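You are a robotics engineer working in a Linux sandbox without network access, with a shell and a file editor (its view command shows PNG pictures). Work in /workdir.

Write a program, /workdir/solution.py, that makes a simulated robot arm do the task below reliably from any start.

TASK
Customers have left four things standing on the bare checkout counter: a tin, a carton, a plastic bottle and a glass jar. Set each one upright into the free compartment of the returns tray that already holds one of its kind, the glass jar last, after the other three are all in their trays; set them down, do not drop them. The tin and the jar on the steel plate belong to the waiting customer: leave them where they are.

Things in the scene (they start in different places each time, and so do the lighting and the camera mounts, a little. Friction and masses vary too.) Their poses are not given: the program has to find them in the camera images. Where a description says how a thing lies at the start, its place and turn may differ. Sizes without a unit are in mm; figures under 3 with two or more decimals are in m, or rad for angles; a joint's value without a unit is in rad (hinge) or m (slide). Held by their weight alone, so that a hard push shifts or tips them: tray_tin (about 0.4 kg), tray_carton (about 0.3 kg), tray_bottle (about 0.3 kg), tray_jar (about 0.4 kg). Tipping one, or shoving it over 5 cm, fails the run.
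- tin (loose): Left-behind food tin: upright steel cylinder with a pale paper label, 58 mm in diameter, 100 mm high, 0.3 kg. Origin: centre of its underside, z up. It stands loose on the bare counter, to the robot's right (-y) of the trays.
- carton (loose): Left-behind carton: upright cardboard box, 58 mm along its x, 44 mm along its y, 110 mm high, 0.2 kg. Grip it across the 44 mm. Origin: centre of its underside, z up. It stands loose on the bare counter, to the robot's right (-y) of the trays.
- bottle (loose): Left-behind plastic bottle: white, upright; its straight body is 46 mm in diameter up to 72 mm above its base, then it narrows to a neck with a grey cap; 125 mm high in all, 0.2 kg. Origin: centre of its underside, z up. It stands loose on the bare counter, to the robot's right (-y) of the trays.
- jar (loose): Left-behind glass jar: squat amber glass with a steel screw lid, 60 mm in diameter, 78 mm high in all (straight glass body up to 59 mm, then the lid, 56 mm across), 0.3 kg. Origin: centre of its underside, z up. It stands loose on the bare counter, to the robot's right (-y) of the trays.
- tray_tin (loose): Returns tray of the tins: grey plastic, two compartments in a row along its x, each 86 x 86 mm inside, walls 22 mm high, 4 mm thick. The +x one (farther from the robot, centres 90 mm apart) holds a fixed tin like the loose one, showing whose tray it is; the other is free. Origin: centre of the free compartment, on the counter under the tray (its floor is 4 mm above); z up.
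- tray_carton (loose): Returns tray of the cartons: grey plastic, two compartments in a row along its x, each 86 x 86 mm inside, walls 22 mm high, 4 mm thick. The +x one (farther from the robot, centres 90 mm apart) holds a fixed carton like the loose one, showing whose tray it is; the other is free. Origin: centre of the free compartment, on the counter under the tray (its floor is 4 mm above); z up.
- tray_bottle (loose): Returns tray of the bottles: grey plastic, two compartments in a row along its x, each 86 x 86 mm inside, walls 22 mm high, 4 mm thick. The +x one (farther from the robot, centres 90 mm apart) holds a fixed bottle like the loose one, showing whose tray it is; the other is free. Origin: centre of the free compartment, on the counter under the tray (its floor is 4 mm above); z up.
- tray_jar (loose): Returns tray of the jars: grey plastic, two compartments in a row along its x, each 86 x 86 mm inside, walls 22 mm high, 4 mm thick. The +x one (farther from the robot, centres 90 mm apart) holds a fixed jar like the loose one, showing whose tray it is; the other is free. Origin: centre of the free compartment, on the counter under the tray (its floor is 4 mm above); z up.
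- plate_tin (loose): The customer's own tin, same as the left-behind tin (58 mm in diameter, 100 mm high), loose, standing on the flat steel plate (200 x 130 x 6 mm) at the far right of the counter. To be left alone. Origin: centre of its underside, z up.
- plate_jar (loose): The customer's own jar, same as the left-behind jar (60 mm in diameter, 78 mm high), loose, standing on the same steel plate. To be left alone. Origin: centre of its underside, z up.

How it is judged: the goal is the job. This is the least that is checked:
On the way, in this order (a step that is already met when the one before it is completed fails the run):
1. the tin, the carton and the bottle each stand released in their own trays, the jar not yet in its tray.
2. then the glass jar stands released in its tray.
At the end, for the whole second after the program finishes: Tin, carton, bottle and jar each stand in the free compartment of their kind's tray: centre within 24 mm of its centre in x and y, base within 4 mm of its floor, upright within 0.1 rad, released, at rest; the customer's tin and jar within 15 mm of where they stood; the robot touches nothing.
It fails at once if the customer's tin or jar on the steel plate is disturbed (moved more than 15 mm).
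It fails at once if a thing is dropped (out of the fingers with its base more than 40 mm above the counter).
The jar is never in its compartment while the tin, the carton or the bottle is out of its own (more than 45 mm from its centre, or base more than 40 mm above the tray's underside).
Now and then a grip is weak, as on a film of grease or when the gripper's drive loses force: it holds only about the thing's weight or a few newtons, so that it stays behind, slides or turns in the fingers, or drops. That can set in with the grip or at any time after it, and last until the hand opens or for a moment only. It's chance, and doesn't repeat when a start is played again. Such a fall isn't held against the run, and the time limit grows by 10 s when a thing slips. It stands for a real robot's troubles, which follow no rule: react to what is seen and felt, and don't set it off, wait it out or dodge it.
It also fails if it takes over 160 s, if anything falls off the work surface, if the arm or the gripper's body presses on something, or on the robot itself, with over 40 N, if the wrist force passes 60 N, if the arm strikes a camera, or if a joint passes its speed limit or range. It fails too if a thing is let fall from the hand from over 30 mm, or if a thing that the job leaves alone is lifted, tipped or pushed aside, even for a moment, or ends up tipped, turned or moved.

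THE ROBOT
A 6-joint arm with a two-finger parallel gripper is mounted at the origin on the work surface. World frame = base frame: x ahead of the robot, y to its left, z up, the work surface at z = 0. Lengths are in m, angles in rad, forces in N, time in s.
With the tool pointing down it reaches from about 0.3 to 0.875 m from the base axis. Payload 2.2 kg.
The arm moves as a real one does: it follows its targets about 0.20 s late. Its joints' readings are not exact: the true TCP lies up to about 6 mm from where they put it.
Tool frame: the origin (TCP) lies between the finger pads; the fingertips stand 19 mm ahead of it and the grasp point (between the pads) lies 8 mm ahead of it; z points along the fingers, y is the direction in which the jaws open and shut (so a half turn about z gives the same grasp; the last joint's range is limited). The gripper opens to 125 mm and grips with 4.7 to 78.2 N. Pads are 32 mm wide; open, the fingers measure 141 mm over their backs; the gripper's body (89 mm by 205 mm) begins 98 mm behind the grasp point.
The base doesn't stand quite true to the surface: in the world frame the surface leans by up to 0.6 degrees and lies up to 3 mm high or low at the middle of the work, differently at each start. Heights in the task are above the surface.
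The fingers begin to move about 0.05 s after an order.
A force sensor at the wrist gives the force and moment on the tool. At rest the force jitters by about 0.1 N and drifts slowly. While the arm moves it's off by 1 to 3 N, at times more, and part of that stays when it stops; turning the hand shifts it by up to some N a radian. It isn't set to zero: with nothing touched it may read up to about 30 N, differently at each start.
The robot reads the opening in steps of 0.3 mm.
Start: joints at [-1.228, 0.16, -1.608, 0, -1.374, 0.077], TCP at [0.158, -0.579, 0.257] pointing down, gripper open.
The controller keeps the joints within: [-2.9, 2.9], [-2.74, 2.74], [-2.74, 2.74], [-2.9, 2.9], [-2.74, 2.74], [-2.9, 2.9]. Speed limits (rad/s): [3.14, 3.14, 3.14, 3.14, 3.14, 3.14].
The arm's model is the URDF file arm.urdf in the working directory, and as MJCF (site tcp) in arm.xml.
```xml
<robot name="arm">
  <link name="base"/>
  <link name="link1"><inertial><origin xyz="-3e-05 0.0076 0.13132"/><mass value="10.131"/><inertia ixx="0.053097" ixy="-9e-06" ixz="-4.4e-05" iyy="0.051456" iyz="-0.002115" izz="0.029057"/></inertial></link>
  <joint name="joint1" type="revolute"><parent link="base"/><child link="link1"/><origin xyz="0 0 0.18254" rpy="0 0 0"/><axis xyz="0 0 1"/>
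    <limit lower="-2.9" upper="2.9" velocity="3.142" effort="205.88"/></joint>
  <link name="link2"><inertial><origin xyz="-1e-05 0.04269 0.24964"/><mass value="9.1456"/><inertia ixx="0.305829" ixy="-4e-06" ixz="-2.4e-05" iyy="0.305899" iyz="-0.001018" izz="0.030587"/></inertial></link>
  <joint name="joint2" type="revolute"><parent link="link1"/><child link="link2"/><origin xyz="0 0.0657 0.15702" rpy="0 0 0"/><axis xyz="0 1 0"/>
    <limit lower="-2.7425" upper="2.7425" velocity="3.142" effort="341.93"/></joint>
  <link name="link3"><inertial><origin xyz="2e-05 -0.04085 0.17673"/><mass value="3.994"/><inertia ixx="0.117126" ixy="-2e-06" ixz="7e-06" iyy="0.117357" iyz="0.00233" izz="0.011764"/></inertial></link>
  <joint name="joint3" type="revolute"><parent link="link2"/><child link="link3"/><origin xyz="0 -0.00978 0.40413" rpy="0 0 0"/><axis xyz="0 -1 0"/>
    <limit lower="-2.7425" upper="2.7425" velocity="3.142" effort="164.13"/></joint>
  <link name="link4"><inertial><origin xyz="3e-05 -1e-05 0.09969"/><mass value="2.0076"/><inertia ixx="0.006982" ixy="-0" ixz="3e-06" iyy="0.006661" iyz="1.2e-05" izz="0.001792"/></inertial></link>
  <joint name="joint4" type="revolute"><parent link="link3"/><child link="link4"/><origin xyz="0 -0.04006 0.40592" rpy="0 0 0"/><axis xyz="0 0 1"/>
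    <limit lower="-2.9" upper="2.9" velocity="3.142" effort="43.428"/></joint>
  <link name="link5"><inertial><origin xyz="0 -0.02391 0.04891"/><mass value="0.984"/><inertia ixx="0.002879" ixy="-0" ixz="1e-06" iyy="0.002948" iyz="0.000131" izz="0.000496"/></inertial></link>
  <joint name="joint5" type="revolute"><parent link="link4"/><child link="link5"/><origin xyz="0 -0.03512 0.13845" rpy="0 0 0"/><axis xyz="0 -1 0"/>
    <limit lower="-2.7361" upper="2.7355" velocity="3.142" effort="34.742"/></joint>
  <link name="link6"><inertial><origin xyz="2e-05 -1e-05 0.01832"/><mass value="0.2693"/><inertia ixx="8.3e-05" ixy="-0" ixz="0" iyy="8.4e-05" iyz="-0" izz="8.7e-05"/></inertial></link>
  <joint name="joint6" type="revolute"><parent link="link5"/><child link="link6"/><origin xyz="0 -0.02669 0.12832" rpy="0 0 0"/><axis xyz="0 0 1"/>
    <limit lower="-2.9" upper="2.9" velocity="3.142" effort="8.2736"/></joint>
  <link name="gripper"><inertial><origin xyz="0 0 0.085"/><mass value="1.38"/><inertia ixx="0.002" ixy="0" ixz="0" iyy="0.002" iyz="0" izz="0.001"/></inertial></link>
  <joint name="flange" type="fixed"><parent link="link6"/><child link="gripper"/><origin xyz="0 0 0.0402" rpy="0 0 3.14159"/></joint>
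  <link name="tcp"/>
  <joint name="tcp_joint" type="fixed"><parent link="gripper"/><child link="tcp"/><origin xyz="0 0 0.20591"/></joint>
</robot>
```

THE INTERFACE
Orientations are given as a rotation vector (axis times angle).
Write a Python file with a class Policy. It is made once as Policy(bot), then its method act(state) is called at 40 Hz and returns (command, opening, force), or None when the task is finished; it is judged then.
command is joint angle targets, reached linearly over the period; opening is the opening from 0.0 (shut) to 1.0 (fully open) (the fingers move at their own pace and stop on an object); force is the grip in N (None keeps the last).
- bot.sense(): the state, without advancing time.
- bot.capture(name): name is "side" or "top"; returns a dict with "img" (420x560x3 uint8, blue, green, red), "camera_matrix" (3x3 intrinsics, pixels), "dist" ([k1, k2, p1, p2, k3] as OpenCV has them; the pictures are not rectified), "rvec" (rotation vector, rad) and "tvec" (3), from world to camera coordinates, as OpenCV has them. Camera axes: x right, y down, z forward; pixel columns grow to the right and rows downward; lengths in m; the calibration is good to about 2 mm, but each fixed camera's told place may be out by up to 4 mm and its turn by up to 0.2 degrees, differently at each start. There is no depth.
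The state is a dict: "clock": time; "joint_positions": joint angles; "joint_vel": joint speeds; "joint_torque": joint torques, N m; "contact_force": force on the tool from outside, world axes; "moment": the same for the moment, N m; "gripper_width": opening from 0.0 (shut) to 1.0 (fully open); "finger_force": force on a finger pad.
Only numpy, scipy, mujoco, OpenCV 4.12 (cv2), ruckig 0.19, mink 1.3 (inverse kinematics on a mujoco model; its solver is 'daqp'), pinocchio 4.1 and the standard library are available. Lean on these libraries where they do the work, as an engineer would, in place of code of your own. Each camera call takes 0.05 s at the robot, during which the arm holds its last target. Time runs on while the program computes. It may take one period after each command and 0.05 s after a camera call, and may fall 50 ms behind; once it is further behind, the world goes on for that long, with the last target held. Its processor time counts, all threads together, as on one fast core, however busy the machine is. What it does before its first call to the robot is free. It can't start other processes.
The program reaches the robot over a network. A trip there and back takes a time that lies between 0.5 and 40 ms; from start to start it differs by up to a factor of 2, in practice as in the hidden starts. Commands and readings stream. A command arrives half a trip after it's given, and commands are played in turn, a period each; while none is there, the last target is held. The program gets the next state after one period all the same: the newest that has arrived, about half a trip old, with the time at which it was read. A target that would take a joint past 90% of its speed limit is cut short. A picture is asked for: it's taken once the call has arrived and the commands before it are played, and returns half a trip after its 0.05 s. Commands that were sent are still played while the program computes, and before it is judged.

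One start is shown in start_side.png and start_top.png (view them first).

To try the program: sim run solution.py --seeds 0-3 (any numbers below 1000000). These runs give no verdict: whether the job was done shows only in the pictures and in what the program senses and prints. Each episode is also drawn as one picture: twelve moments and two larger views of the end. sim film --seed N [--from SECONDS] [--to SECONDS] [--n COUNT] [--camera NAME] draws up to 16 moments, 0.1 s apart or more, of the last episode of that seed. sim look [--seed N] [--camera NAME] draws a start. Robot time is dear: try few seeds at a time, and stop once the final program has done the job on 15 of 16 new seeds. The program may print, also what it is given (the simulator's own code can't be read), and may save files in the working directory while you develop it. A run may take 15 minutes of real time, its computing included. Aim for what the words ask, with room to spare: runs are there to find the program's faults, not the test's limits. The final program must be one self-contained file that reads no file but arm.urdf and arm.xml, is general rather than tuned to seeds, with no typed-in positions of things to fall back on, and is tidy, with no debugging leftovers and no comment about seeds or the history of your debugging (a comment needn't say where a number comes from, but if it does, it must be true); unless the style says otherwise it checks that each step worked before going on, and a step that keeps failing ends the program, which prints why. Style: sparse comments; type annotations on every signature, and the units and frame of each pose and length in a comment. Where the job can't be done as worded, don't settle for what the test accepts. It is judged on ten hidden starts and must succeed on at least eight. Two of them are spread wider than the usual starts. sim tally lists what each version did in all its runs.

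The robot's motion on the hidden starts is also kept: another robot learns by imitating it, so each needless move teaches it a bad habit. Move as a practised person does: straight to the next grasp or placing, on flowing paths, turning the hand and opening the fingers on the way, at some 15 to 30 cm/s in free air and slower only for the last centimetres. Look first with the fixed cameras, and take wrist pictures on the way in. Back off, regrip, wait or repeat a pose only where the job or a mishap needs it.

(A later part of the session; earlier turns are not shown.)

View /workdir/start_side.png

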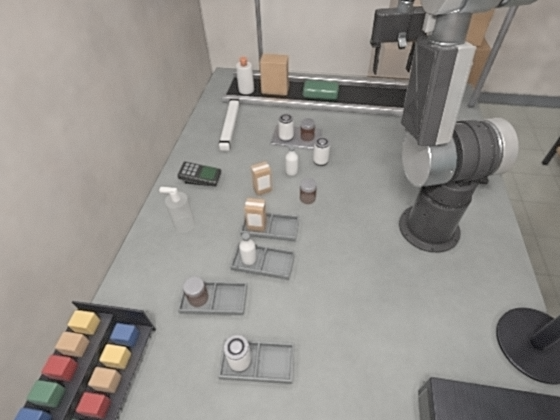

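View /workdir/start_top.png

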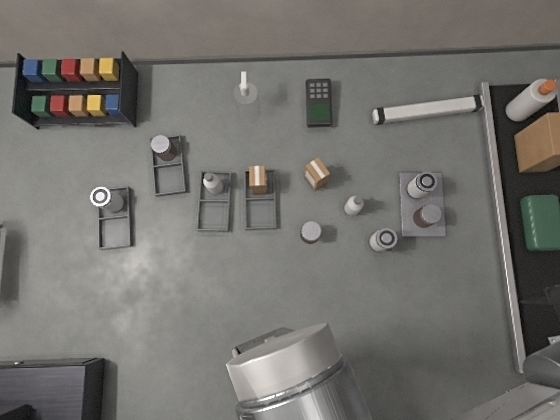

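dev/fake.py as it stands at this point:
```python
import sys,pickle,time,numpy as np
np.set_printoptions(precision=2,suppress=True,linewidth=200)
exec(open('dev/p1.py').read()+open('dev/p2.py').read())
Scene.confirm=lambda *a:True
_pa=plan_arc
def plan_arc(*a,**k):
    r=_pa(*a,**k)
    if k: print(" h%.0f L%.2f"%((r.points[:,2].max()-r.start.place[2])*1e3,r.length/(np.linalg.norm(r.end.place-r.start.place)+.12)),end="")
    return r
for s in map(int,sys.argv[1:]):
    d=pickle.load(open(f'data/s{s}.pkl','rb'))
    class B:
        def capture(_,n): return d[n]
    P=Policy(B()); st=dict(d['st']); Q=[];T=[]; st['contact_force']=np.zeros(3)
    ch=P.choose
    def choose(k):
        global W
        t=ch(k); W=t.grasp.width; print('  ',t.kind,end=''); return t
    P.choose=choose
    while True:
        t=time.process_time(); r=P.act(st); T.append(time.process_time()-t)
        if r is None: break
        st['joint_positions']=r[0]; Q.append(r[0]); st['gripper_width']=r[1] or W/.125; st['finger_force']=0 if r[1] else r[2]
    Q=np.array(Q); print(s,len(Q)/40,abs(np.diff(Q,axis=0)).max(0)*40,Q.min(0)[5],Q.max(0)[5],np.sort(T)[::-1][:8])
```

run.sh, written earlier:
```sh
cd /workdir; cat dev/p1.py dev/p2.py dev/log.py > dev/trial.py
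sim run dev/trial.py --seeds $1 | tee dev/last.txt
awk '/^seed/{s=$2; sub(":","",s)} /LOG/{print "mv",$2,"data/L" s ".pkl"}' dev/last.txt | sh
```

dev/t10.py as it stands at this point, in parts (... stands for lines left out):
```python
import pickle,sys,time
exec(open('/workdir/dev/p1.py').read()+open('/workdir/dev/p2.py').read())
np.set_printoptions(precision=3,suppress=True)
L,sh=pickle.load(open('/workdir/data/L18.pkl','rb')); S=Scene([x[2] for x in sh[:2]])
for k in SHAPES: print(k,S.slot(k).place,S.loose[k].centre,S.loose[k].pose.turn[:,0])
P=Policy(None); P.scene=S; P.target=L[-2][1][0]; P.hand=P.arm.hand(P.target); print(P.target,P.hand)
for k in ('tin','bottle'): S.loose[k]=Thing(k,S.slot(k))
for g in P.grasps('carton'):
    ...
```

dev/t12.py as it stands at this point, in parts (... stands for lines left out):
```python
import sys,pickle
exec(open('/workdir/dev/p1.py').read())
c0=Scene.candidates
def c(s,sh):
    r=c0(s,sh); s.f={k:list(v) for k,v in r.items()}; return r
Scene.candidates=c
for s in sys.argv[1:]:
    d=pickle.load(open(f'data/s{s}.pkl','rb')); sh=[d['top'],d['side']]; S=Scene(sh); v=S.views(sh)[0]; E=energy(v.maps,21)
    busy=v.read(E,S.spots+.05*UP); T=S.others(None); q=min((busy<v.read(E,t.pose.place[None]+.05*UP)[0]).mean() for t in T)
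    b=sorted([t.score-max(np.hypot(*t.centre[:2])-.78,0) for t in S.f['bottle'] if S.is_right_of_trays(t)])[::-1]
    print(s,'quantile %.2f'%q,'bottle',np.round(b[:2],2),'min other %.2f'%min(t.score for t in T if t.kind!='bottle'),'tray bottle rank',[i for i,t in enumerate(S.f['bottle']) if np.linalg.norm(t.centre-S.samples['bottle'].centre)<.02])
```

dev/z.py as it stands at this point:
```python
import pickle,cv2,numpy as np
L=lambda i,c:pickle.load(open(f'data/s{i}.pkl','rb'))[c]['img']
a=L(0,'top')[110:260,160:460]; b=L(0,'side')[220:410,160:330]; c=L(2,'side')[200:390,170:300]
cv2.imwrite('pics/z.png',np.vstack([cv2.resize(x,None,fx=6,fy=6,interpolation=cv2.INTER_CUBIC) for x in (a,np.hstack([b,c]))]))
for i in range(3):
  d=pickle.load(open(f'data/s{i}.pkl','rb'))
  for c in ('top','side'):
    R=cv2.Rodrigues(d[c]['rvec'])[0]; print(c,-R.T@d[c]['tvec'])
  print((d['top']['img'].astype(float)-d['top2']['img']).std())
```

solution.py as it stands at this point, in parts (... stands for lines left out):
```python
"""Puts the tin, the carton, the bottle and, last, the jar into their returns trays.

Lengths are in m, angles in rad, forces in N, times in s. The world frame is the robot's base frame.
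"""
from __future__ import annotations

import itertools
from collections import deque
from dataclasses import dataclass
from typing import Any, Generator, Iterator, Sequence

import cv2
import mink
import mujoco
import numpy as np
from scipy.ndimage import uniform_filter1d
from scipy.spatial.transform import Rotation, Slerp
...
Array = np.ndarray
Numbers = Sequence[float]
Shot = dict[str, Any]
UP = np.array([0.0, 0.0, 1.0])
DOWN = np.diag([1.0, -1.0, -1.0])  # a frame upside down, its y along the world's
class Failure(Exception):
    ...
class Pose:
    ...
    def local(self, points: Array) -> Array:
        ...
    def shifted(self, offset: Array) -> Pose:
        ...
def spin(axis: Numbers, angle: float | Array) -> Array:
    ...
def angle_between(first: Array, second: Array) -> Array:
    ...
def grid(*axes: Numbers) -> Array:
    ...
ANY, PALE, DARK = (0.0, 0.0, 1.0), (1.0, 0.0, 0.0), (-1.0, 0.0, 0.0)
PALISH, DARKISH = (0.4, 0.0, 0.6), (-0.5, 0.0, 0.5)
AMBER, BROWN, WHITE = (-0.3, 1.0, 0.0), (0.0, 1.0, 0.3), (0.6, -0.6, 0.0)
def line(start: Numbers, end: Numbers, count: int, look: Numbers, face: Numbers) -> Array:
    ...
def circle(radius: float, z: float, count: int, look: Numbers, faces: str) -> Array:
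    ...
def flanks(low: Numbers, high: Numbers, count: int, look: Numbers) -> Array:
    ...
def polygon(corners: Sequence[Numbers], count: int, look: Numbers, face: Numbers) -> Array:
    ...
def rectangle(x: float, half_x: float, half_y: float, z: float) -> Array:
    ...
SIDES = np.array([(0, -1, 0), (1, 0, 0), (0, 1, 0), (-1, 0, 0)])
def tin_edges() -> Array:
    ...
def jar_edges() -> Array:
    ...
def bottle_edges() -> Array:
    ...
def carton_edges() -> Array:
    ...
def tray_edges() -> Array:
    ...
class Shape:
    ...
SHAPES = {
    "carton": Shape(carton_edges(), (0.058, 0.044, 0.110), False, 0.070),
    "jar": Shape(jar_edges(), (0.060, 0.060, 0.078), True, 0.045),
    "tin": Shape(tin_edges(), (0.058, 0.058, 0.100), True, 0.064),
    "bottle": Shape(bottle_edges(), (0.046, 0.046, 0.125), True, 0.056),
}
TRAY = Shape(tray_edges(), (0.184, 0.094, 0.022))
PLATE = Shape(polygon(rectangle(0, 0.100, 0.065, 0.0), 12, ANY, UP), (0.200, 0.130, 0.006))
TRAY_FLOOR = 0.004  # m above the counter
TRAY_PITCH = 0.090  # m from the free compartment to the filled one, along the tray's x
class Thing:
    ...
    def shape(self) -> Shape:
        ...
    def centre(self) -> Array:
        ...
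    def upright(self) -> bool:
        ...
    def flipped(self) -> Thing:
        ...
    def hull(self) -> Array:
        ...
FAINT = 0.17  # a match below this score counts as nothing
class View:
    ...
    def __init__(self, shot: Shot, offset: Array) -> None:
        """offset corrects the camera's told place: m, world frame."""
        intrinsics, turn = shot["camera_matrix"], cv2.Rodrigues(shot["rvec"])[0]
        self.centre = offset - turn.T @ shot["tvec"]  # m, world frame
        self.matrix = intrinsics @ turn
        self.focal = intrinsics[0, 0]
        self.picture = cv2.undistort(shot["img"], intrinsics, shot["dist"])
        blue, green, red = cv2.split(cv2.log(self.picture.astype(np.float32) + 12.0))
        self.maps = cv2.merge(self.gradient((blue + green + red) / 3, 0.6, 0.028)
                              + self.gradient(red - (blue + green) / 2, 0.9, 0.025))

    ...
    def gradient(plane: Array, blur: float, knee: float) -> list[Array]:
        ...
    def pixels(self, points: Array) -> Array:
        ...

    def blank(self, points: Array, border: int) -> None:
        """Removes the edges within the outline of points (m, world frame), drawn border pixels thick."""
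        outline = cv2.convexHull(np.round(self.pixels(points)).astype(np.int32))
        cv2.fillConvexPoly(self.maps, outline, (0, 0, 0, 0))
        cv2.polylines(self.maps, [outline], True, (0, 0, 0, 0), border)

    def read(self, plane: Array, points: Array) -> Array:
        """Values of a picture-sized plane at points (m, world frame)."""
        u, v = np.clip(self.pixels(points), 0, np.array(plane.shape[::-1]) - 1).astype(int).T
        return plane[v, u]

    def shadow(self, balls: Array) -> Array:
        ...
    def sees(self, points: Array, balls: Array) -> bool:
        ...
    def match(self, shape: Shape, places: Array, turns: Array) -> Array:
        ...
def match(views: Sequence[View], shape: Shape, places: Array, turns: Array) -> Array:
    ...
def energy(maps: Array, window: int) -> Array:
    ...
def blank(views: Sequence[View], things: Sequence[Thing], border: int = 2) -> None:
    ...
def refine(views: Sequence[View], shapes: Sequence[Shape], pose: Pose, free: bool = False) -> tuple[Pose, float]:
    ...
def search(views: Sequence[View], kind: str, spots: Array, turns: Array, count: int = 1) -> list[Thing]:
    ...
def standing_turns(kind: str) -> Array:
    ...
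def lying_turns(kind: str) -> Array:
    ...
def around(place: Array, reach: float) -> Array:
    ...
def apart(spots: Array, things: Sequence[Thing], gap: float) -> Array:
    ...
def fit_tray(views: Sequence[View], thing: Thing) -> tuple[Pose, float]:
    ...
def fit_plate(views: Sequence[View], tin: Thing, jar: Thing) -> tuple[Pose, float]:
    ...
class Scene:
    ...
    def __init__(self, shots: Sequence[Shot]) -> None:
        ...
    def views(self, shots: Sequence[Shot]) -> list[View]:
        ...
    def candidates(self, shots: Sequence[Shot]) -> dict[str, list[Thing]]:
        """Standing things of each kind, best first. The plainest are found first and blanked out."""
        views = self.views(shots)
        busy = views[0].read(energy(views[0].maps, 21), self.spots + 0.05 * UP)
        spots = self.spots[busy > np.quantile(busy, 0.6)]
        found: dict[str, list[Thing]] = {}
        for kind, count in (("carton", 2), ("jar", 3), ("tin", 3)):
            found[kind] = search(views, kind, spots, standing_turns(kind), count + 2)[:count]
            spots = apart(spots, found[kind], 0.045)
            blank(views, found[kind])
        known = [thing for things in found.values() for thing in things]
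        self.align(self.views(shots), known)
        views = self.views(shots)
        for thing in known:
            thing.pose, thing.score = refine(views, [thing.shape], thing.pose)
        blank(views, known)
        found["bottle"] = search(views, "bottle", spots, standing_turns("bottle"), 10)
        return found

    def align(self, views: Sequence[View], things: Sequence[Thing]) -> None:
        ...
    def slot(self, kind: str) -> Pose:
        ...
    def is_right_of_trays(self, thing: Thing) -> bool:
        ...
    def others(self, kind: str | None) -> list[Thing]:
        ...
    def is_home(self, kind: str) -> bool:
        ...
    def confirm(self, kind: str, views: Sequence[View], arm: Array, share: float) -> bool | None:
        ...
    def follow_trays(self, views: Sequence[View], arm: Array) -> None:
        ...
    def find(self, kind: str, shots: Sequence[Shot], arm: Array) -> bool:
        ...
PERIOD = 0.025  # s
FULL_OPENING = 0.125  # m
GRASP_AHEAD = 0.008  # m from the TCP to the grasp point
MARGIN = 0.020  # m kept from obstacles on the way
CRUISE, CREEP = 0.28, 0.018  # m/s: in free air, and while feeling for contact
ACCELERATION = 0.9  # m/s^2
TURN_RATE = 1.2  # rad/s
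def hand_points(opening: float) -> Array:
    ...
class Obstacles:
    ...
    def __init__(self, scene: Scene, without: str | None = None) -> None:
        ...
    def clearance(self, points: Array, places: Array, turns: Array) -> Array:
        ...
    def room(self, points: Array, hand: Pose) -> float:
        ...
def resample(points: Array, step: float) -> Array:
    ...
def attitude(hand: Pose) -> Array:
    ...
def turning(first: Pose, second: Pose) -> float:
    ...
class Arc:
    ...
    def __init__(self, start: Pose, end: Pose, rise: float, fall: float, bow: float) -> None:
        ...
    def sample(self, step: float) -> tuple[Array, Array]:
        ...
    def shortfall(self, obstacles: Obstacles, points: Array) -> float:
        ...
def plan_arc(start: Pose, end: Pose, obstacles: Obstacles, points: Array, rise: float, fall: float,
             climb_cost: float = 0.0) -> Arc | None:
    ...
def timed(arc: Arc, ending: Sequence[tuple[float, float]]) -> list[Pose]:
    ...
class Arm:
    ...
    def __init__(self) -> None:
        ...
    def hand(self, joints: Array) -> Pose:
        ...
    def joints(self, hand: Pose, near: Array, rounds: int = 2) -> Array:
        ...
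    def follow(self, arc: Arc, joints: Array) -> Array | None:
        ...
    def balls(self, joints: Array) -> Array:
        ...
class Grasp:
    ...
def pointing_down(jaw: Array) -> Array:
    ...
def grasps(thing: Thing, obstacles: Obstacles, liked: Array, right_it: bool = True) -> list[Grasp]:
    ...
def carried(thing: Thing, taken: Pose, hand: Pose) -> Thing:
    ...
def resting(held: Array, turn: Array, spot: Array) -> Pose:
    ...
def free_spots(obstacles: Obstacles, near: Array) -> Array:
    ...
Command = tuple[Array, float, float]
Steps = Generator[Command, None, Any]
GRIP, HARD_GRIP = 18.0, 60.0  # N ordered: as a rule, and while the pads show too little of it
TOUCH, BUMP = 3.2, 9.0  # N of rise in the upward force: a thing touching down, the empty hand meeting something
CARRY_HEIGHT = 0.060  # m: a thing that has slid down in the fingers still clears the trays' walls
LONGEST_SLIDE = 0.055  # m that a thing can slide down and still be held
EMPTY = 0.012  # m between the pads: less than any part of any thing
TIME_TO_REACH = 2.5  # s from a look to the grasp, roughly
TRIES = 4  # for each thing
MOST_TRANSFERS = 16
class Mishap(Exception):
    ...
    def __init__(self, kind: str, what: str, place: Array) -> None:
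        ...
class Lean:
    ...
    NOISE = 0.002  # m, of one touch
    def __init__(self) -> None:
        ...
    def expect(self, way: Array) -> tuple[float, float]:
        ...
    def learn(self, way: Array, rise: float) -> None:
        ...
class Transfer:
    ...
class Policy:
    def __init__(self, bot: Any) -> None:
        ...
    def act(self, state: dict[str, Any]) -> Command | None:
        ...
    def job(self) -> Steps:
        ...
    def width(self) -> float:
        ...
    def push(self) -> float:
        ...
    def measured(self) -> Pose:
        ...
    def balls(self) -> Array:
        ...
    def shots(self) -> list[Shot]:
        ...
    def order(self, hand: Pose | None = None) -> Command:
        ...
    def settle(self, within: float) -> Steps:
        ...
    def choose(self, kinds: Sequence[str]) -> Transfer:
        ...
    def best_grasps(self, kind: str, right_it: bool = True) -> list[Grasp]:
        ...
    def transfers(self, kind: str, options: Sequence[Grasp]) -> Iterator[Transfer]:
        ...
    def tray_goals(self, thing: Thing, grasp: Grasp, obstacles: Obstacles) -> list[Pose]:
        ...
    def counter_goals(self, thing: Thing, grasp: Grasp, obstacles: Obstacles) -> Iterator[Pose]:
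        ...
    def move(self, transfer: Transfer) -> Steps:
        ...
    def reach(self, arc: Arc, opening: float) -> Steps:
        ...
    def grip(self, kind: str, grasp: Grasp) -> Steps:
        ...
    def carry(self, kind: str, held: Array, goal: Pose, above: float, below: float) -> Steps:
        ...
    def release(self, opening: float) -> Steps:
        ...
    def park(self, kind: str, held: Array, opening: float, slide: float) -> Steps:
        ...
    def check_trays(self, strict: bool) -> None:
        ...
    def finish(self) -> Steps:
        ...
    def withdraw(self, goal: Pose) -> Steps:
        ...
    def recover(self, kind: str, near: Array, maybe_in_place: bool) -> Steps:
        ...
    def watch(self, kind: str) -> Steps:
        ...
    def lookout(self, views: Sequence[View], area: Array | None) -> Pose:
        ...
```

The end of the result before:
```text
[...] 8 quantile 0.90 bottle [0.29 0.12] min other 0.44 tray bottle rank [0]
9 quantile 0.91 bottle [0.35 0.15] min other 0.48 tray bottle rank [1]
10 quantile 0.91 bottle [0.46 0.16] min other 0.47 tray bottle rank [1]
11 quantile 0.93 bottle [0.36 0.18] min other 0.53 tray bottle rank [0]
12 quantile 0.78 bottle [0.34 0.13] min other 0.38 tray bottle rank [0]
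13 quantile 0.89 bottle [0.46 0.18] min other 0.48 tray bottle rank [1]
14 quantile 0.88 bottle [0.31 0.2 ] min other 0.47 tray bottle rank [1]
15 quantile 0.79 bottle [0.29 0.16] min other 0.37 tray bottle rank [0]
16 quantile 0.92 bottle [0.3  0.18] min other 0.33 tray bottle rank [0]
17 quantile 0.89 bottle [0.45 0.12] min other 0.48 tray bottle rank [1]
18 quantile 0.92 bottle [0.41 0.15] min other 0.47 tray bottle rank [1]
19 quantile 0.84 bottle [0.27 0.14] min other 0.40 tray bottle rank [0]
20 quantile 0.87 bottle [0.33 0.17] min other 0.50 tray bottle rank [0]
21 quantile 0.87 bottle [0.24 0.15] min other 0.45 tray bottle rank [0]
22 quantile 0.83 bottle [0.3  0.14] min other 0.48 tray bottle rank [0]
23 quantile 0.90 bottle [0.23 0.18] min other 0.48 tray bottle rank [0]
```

```bash
cd /workdir; cat > dev/t13.py <<'E'
import sys,pickle
exec(open('/workdir/dev/p1.py').read())
c0=Scene.candidates
def c(s,sh):
    r=c0(s,sh); s.f={k:list(v) for k,v in r.items()}; return r
Scene.candidates=c; o=[]
for s in sys.argv[1:]:
    d=pickle.load(open(f'data/s{s}.pkl','rb')); sh=[d['top'],d['side']]; S=Scene(sh); V=S.views(sh); B=S.views(sh); blank(B,[t for t in S.others(None) if t.kind!='bottle'])
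    b=sorted([t for t in S.f['bottle'] if S.is_right_of_trays(t)],key=lambda t:-t.score+max(np.hypot(*t.centre[:2])-.78,0))[:2]
    for t in b:
      col=[]; print(s,t.centre.round(2),[round(float(v.match(t.shape,t.pose.place[None],t.pose.turn[None])[0]),2) for v in B+V])
      for v in V:
        u=v.pixels(t.centre[None])[0].astype(int); im=cv2.resize(v.picture[u[1]-32:u[1]+32,u[0]-32:u[0]+32],None,fx=5,fy=5,interpolation=cv2.INTER_CUBIC)
        for q in v.pixels(t.hull()): cv2.circle(im,tuple(((q-u+32.5)*5).astype(int)),1,(0,0,255),-1)
        col.append(im)
      o.append(np.vstack(col))
cv2.imwrite('pics/z.png',np.hstack(o))
E
python dev/t13.py 23 21 14
```

View /workdir/pics/z.png

```text
23 [ 0.62 -0.13  0.06] [0.37, 0.03, 0.37, 0.16]
23 [ 0.55 -0.09  0.06] [0.18, 0.18, 0.18, 0.18]
21 [ 0.51 -0.18  0.06] [0.3, 0.15, 0.3, 0.23]
21 [0.7  0.06 0.06] [0.23, 0.02, 0.23, 0.02]
14 [ 0.65 -0.16  0.06] [0.36, 0.22, 0.36, 0.22]
14 [ 0.29 -0.23  0.06] [0.26, 0.11, 0.26, 0.15]
```

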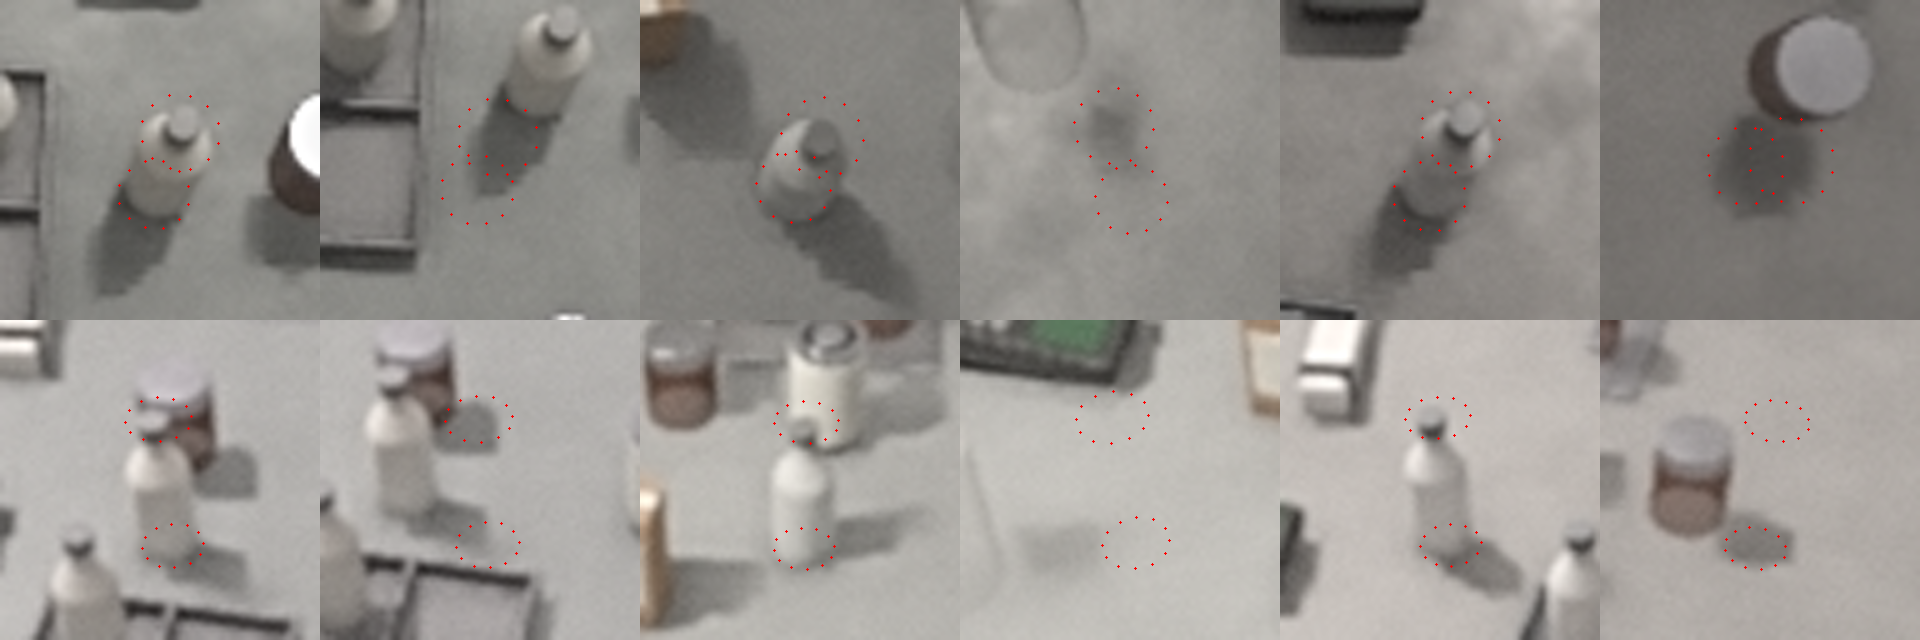

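```bash
cd /workdir; python - <<'E'
s=open('dev/p1.py').read()
def rep(a,b):
    global s
    assert a in s,a
    s=s.replace(a,b)
rep('''        blank(views, known)
        found["bottle"] = search(views, "bottle", spots, standing_turns("bottle"), 10)
        return found
''','''        unexplained = [view.behind(known, np.inf) for view in views]
        found["bottle"] = search(unexplained, "bottle", spots, standing_turns("bottle"), 8)
        for thing in found["bottle"]:
            in_sight = [view.behind(known, np.linalg.norm(thing.centre - view.centre)) for view in views]
            thing.pose, thing.score = refine(in_sight, [thing.shape], thing.pose)
        return found
''')
rep('"""Standing things of each kind, best first. The plainest are found first and blanked out."""','"""Standing things of each kind. The plainest are found first and blanked out; the bottle is the faintest."""')
rep('''    def read(self''','''    def behind(self, things: Sequence[Thing], distance: float) -> View:
        """A copy in which the things nearer to the camera than distance (m) are blanked."""
        view = copy.copy(self)
        view.maps = self.maps.copy()
        blank([view], [thing for thing in things if np.linalg.norm(thing.centre - self.centre) < distance])
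        return view

    def read(self''')
rep("import itertools\n","import copy\nimport itertools\n")
rep('''        self.picture = cv2.undistort(shot["img"], intrinsics, shot["dist"])
        blue, green, red = cv2.split(cv2.log(self.picture.''','''        picture = cv2.undistort(shot["img"], intrinsics, shot["dist"])
        blue, green, red = cv2.split(cv2.log(picture.''')
open('dev/p1.py','w').write(s)
E
cat dev/p1.py dev/p2.py > solution.py; awk 'length>120{print FILENAME": "FNR": "length}' solution.py
OMP_NUM_THREADS=1 python dev/t12.py $(seq 0 23) | cut -d' ' -f1,4-7,12- | paste - - ; OMP_NUM_THREADS=1 python dev/fake.py $(seq 16 23) | sed 's/Done.*//'
```

```text
0 bottle [0.43 0.14] min rank [1]	1 bottle [0.37 0.15] min rank [0]
2 bottle [0.43 0.16] min rank [1]	3 bottle [0.35 0.07] min rank [0]
4 bottle [0.38 0.17] min rank [0]	5 bottle [0.48 0.16] min rank [1]
6 bottle [0.41 0.15] min rank [0]	7 bottle [0.31 0.09] min rank [0]
8 bottle [0.31 0.12] min rank [0]	9 bottle [0.41 0.15] min rank [1]
10 bottle [0.46 0.16] min rank [1]	11 bottle [0.36 0.18] min rank [0]
12 bottle [0.34 0.13] min rank [0]	13 bottle [0.46 0.21] min rank [1]
14 bottle [0.31 0.22] min rank [1]	15 bottle [0.28 0.16] min rank [0]
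16 bottle [0.3  0.19] bottle rank [0]	17 bottle [0.45 0.12] min rank [1]
18 bottle [0.41 0.15] min rank [1]	19 bottle [0.4  0.13] bottle rank [0]
20 bottle [0.33 0.17] min rank [0]	21 bottle [0.27 0.14] min rank [0]
22 bottle [0.36 0.08] min rank [0]	23 bottle [0.28 0.18] min rank [0]
   carton h68 L0.99   bottle h66 L1.00   tin h70 L0.99   jar h66 L1.13
16 33.025 [0.73 0.67 0.71 0.   0.53 0.73] -0.6617459797593601 0.8563663215384225 [3.79 0.8  0.64 0.41 0.1  0.1  0.09 0.08]
   bottle h65 L1.05   tin h69 L0.99   carton h69 L1.02   jar h67 L0.97
17 33.45 [0.7  0.67 0.75 0.   0.57 0.84] -0.9444813587427692 0.8511611661099688 [3.8  0.63 0.45 0.36 0.11 0.1  0.08 0.05]
   bottle h67 L1.07   tin h65 L0.96   carton h121 L1.07   jar h66 L1.03
18 30.175 [0.8  0.66 0.75 0.01 0.58 0.6 ] -0.21764598925270803 0.9155638701857306 [3.4  0.61 0.44 0.24 0.22 0.08 0.05 0.05]
   bottle h69 L0.98   carton h68 L0.99   tin h67 L0.97   jar h66 L1.00
19 32.4 [0.66 0.58 0.69 0.   0.59 1.19] -0.5233274481583647 1.7483738950783658 [4.15 0.68 0.62 0.28 0.09 0.09 0.08 0.07]
   bottle h67 L0.97   tin h159 L1.19   carton h67 L0.99   jar h65 L0.96
20 30.6 [0.72 0.57 0.54 0.   0.58 0.72] -0.572138664337542 0.8201682294238598 [3.93 0.7  0.68 0.39 0.31 0.07 0.06 0.05]
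   carton h118 L1.15   bottle h67 L0.97   tin h181 L1.14   jar h67 L0.97
21 35.125 [0.63 0.63 0.68 0.   0.61 0.63] -0.4660160920922495 0.9698910306659181 [3.76 0.78 0.65 0.65 0.5  0.34 0.07 0.06]
   tin h66 L0.96   carton h117 L1.23   bottle h154 L1.17   jar h68 L1.10
22 30.025 [0.8  0.66 0.79 0.   0.6  0.8 ] -0.45646669739834445 0.5638648058641013 [3.78 0.49 0.49 0.41 0.38 0.14 0.1  0.07]
   bottle h65 L0.97   tin h67 L1.05   carton h71 L0.99   jar h67 L0.99
23 31.725 [0.71 0.66 0.74 0.   0.59 0.69] -0.2658673578388654 0.9367759385386903 [3.61 0.64 0.39 0.37 0.11 0.08 0.07 0.05]
```

```bash
cd /workdir; cat dev/p1.py dev/p2.py | cmp - solution.py && echo current; grep -n -i -e dbg -e seed -e debug solution.py; wc -l solution.py; sim run solution.py --seeds 100-107
```

```text
current
1238 solution.py
seed 100: ran (43.03 s, 1.25 s of it while the program computed)
  peaks (forces smoothed over 0.04 s; joint_speed as a share of its limit): {'wrist_N': 13.57, 'joint_speed': 0.23}
  printed:
    9.6 s: the tin slipped in the fingers.
    14.9 s: the tin slipped in the fingers.
    Done: all four things stand in their trays.
seed 101: ran (38.49 s, 0.82 s of it while the program computed)
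  peaks (forces smoothed over 0.04 s; joint_speed as a share of its limit): {'wrist_N': 15.56, 'joint_speed': 0.27}
  printed:
    11.3 s: the tin slipped in the fingers.
    Done: all four things stand in their trays.
seed 102: ran (31.56 s, 0.79 s of it while the program computed)
  peaks (forces smoothed over 0.04 s; joint_speed as a share of its limit): {'wrist_N': 9.32, 'joint_speed': 0.21}
  printed:
    Done: all four things stand in their trays.
seed 103: ran (30.32 s, 0.79 s of it while the program computed)
  peaks (forces smoothed over 0.04 s; joint_speed as a share of its limit): {'wrist_N': 14.87, 'joint_speed': 0.24}
  printed:
    Done: all four things stand in their trays.
seed 104: ran (33.39 s, 0.66 s of it while the program computed)
  peaks (forces smoothed over 0.04 s; joint_speed as a share of its limit): {'wrist_N': 9.18, 'joint_speed': 0.27}
  printed:
    Done: all four things stand in their trays.
seed 105: ran (32.47 s, 0.68 s of it while the program computed)
  peaks (forces smoothed over 0.04 s; joint_speed as a share of its limit): {'wrist_N': 9.5, 'joint_speed': 0.22}
  printed:
    Done: all four things stand in their trays.
seed 106: ran (32.72 s, 0.71 s of it while the program computed)
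  peaks (forces smoothed over 0.04 s; joint_speed as a share of its limit): {'wrist_N': 11.88, 'joint_speed': 0.21}
  printed:
    Done: all four things stand in their trays.
seed 107: ran (31.6 s, 1.27 s of it while the program computed)
  peaks (forces smoothed over 0.04 s; joint_speed as a share of its limit): {'wrist_N': 11.48, 'joint_speed': 0.34}
  printed:
    Done: all four things stand in their trays.
seed 100 drawn, picture: /workdir/pics/film_49_100.png
seed 101 drawn, picture: /workdir/pics/film_49_101.png
seed 102 drawn, picture: /workdir/pics/film_49_102.png
seed 103 drawn, picture: /workdir/pics/film_49_103.png
seed 104 drawn, picture: /workdir/pics/film_49_104.png
seed 105 drawn, picture: /workdir/pics/film_49_105.png
seed 106 drawn, picture: /workdir/pics/film_49_106.png
seed 107 drawn, picture: /workdir/pics/film_49_107.png
8 run
```

View /workdir/pics/film_49_100.png

```bash
cd /workdir; sim film --seed 100 --from 8 --to 17 --n 16 --camera side; sim film --seed 101 --from 9.8 --to 12.8 --n 16 --camera side
cat > dev/ends.py <<'E'
import sys,glob,cv2,numpy as np
o=[]
for s in sys.argv[1:]:
    im=cv2.imread(sorted(glob.glob(f'pics/film_*_{s}.png'))[-1])[675:]
    c=cv2.resize(im[80:450,730:1030],None,fx=1.6,fy=1.6,interpolation=cv2.INTER_CUBIC); cv2.putText(c,s,(5,25),0,.8,(0,255,255),2); o.append(c)
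cv2.imwrite('pics/z.png',np.vstack([np.hstack(o[:4]),np.hstack(o[4:])]))
E
python dev/ends.py $(seq 100 107)
```

View /workdir/pics/z.png

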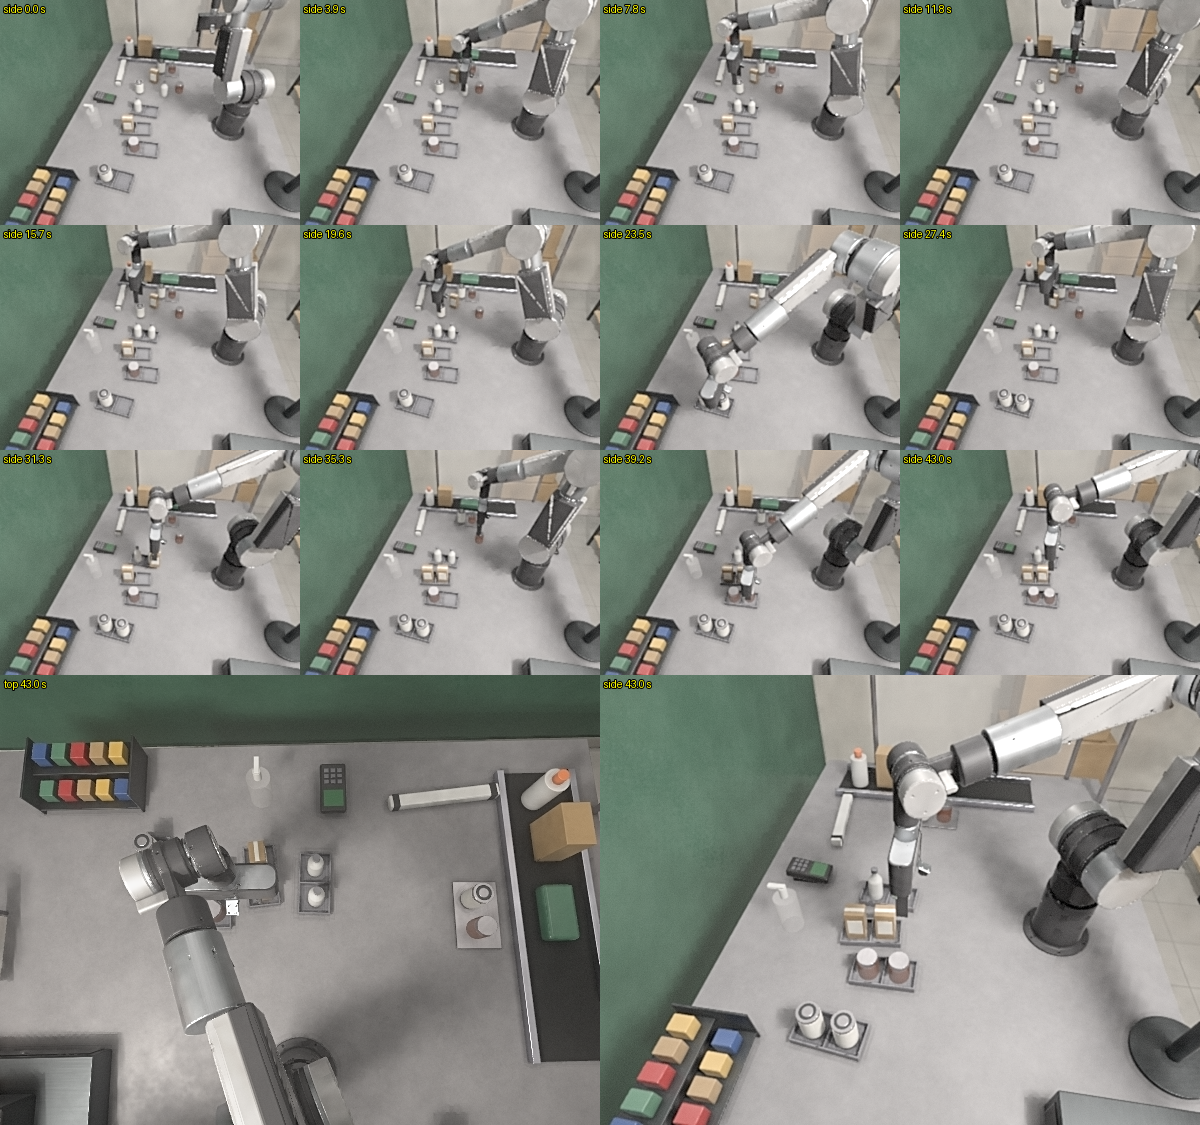

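```text
picture: /workdir/pics/part_1_100.png
picture: /workdir/pics/part_2_101.png
```

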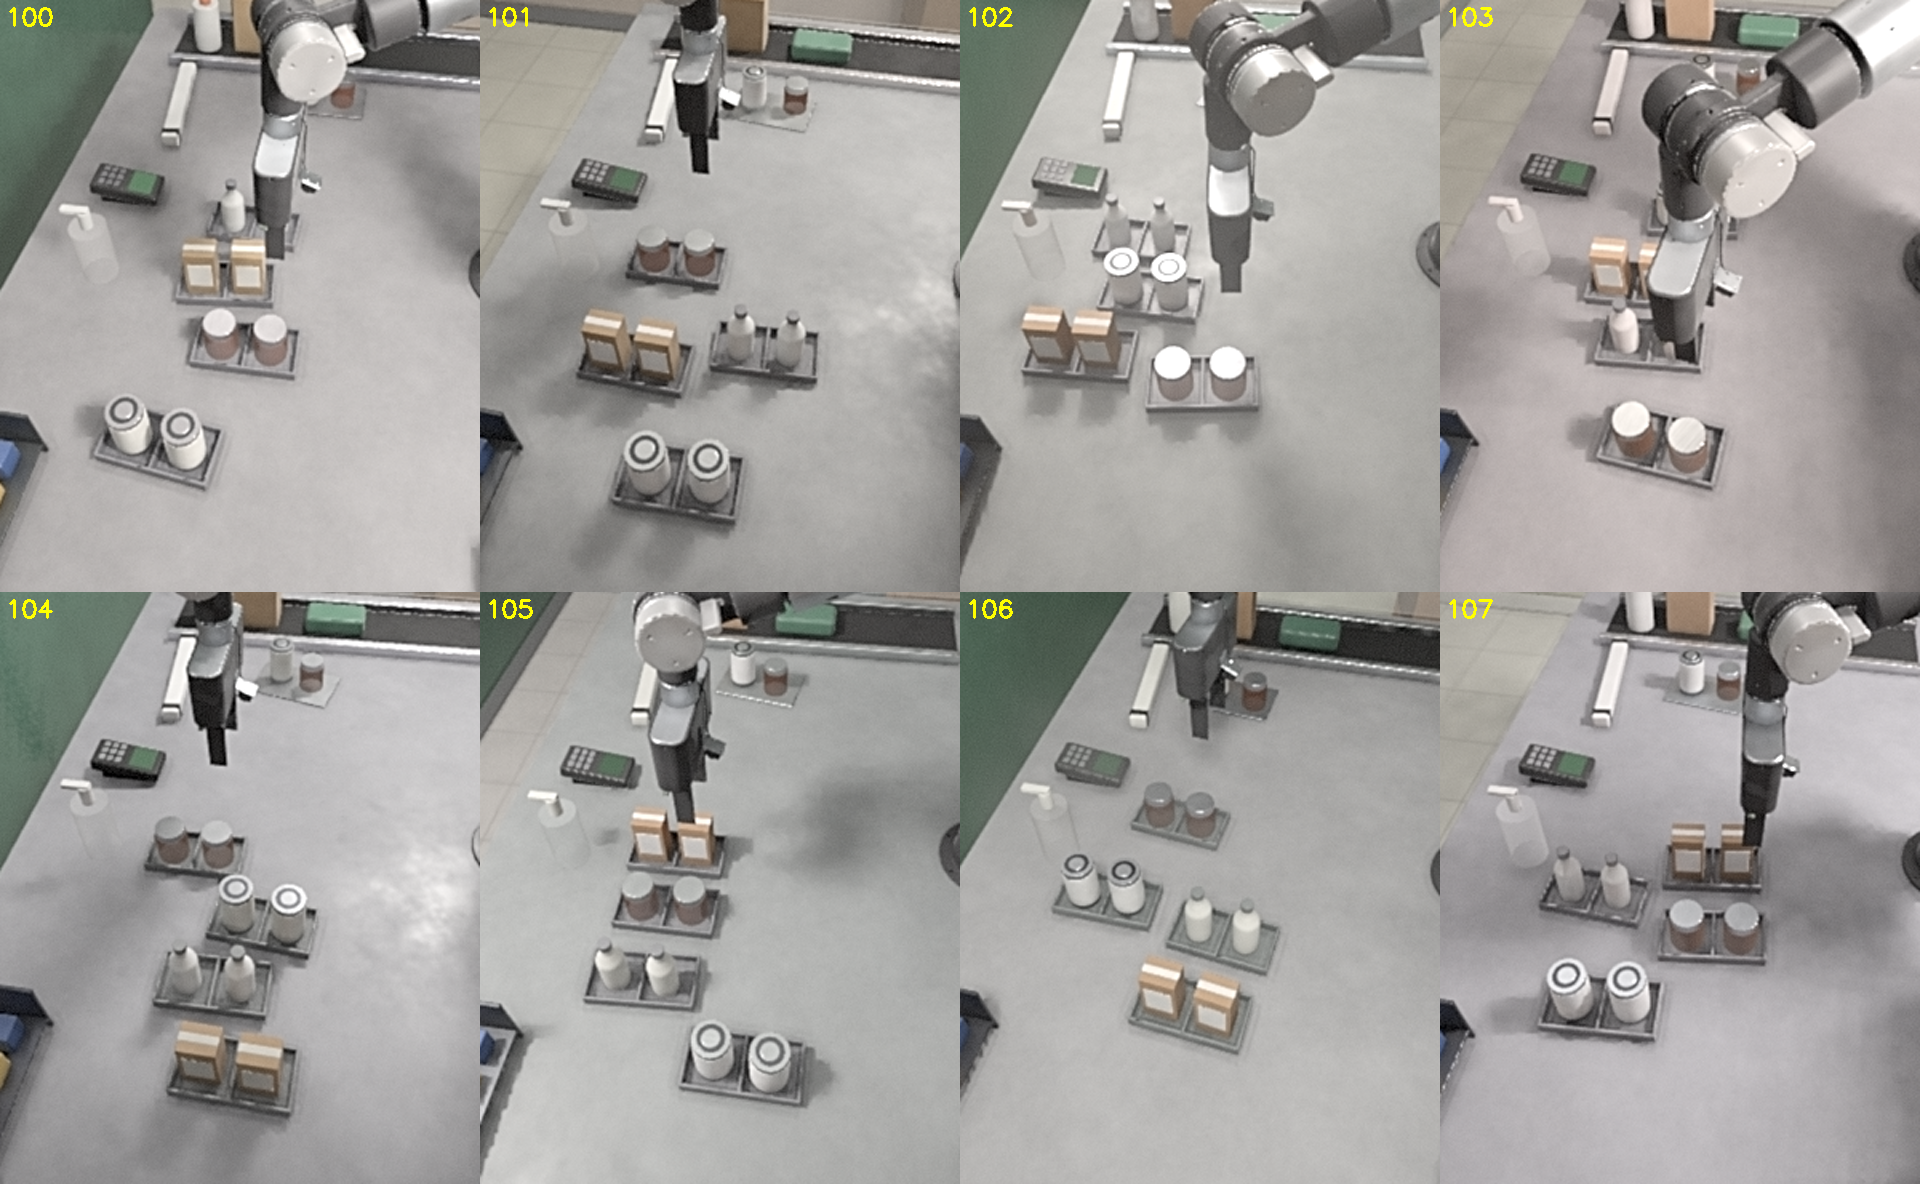

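View /workdir/pics/part_1_100.png

View /workdir/pics/part_2_101.png

View /workdir/pics/film_49_103.png

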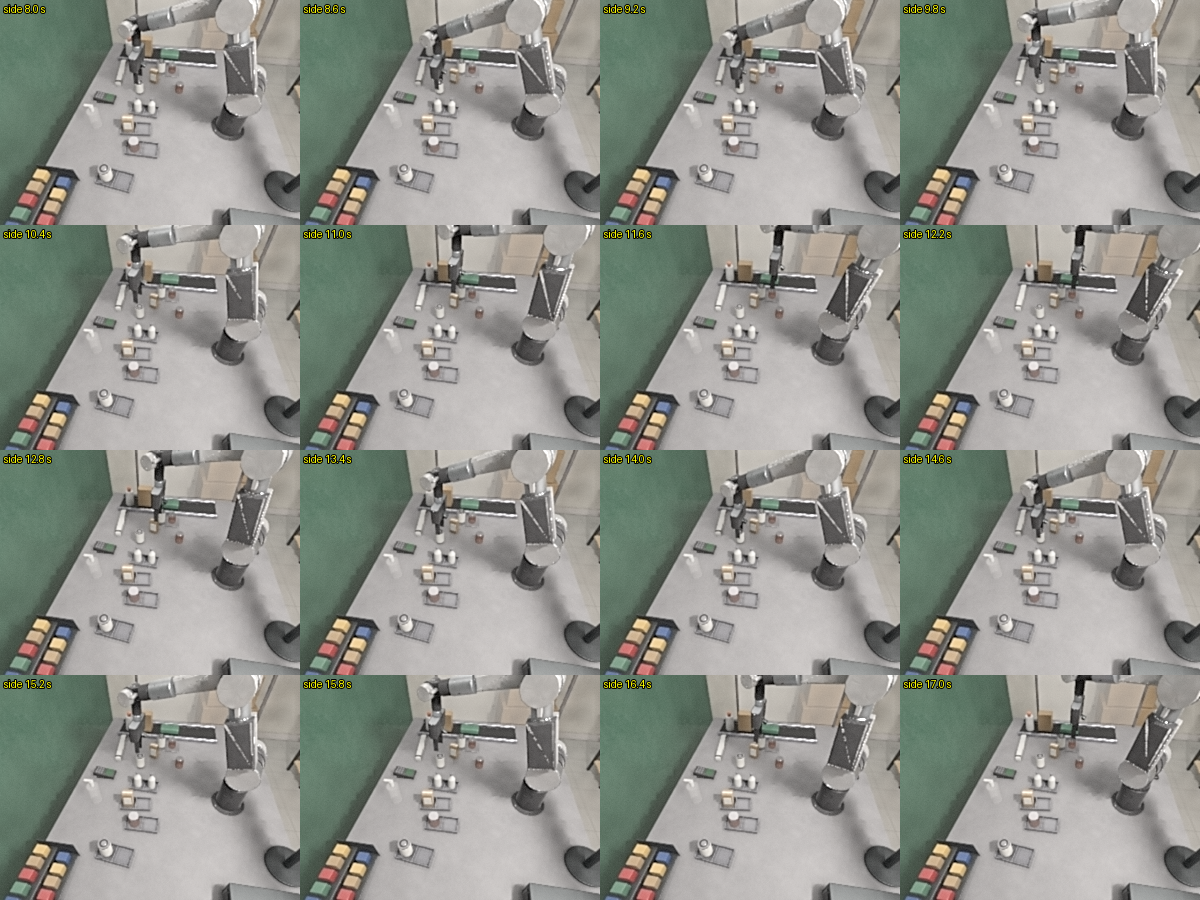

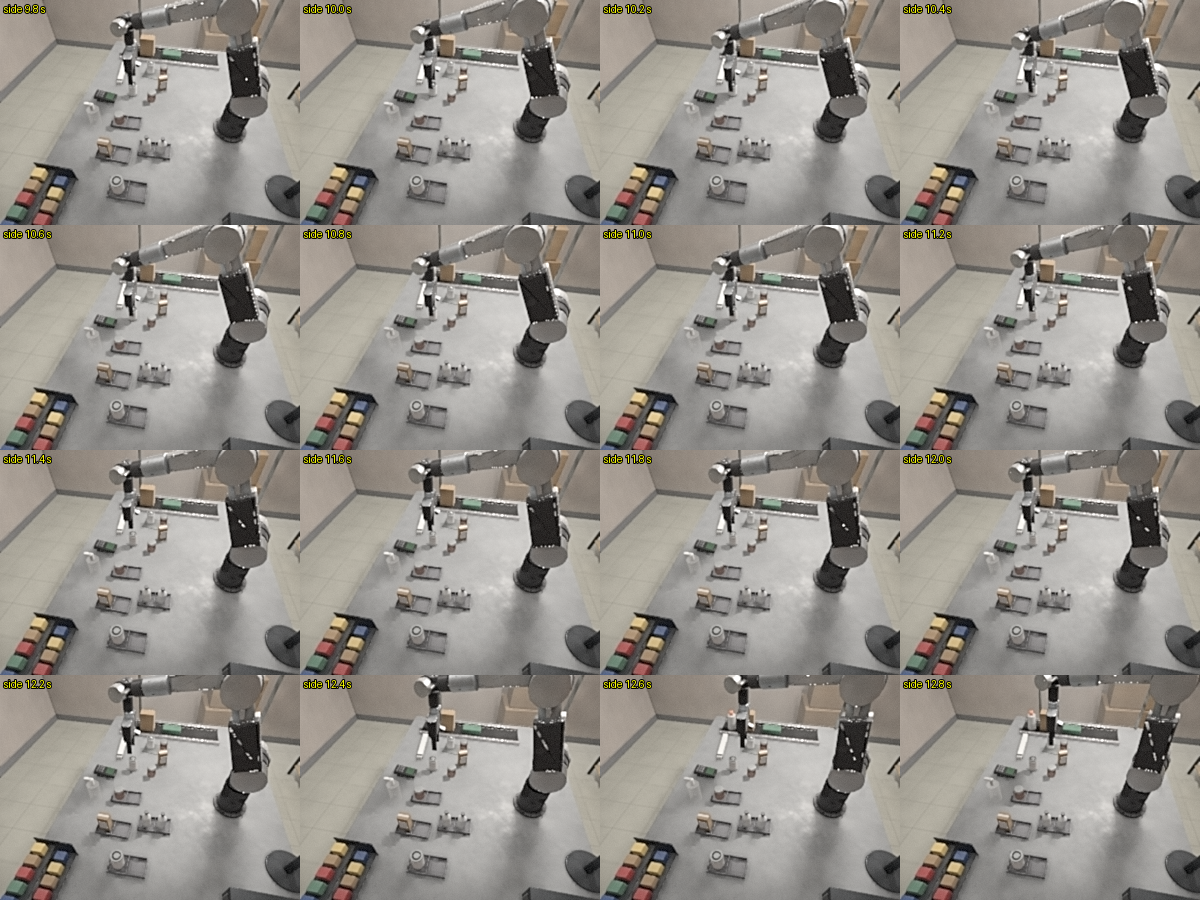

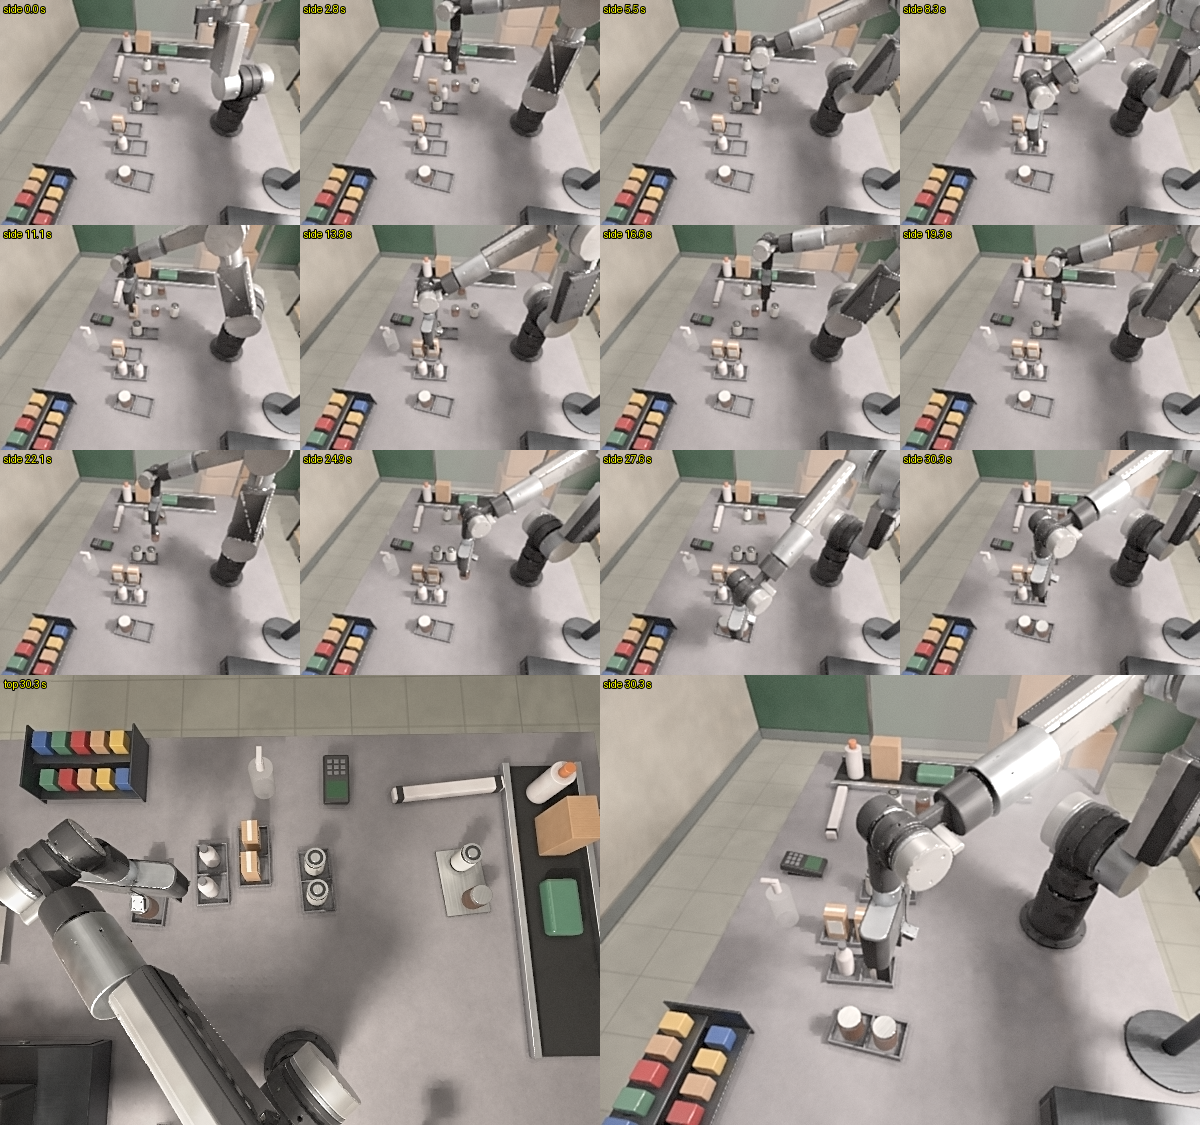

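```bash
cd /workdir; echo '{"verb":1,"kinds":["tin"],"n":0,"frac":[0,1],"ticks":[2]}' > dev/cfg.json; bash dev/run.sh 100-101 | grep -v -e LOG -e drawn
```

```text
seed 100: ran (32.66 s, 0.75 s of it while the program computed)
  peaks (forces smoothed over 0.04 s; joint_speed as a share of its limit): {'wrist_N': 13.67, 'joint_speed': 0.23}
  printed:
      touch 1.5 expected 0.0 +- 2.2
      confirm bottle True [False, True] 0.47/0.47 [-1.  -8.1 -0. ]
      touch 2.0 expected 0.9 +- 3.7
      confirm tin True [True, True] 0.64/0.61 [ 1.9 -3.1  0. ]
      touch 1.4 expected 1.2 +- 2.3
      confirm carton True [True, True] 0.49/0.49 [ 2.3 -1.1 -0. ]
      touch 1.1 expected 1.4 +- 2.4
      confirm jar True [False, True] 0.67/0.61 [1.5 2.4 0. ]
    Done: all four things stand in their trays.
seed 101: ran (38.97 s, 1.27 s of it while the program computed)
  peaks (forces smoothed over 0.04 s; joint_speed as a share of its limit): {'wrist_N': 15.11, 'joint_speed': 0.27}
  printed:
      touch 0.5 expected 0.0 +- 2.5
      confirm bottle True [True, True] 0.41/0.35 [ 1.5 -0.1 -0. ]
      touch -2.3 expected 0.4 +- 3.4
      confirm tin True [True, True] 0.63/0.59 [ 1.5 -0.1  0. ]
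      touch 1.2 expected -1.0 +- 2.7
      confirm carton True [True, True] 0.47/0.55 [ 4.8 -0.7 -0. ]
    28.6 s: the jar slipped in the fingers.
      confirm jar False [True, True] 0.68/0.68 [ -81.8 -229.7   -2. ]
      find jar True [ 0.521 -0.14   0.041] [0. 0. 1.] 0.63/0.68
      touch 1.9 expected 0.0 +- 2.1
      confirm jar True [False, True] 0.63/0.68 [-3.2 -0.2 -0. ]
    Done: all four things stand in their trays.
2 run
```

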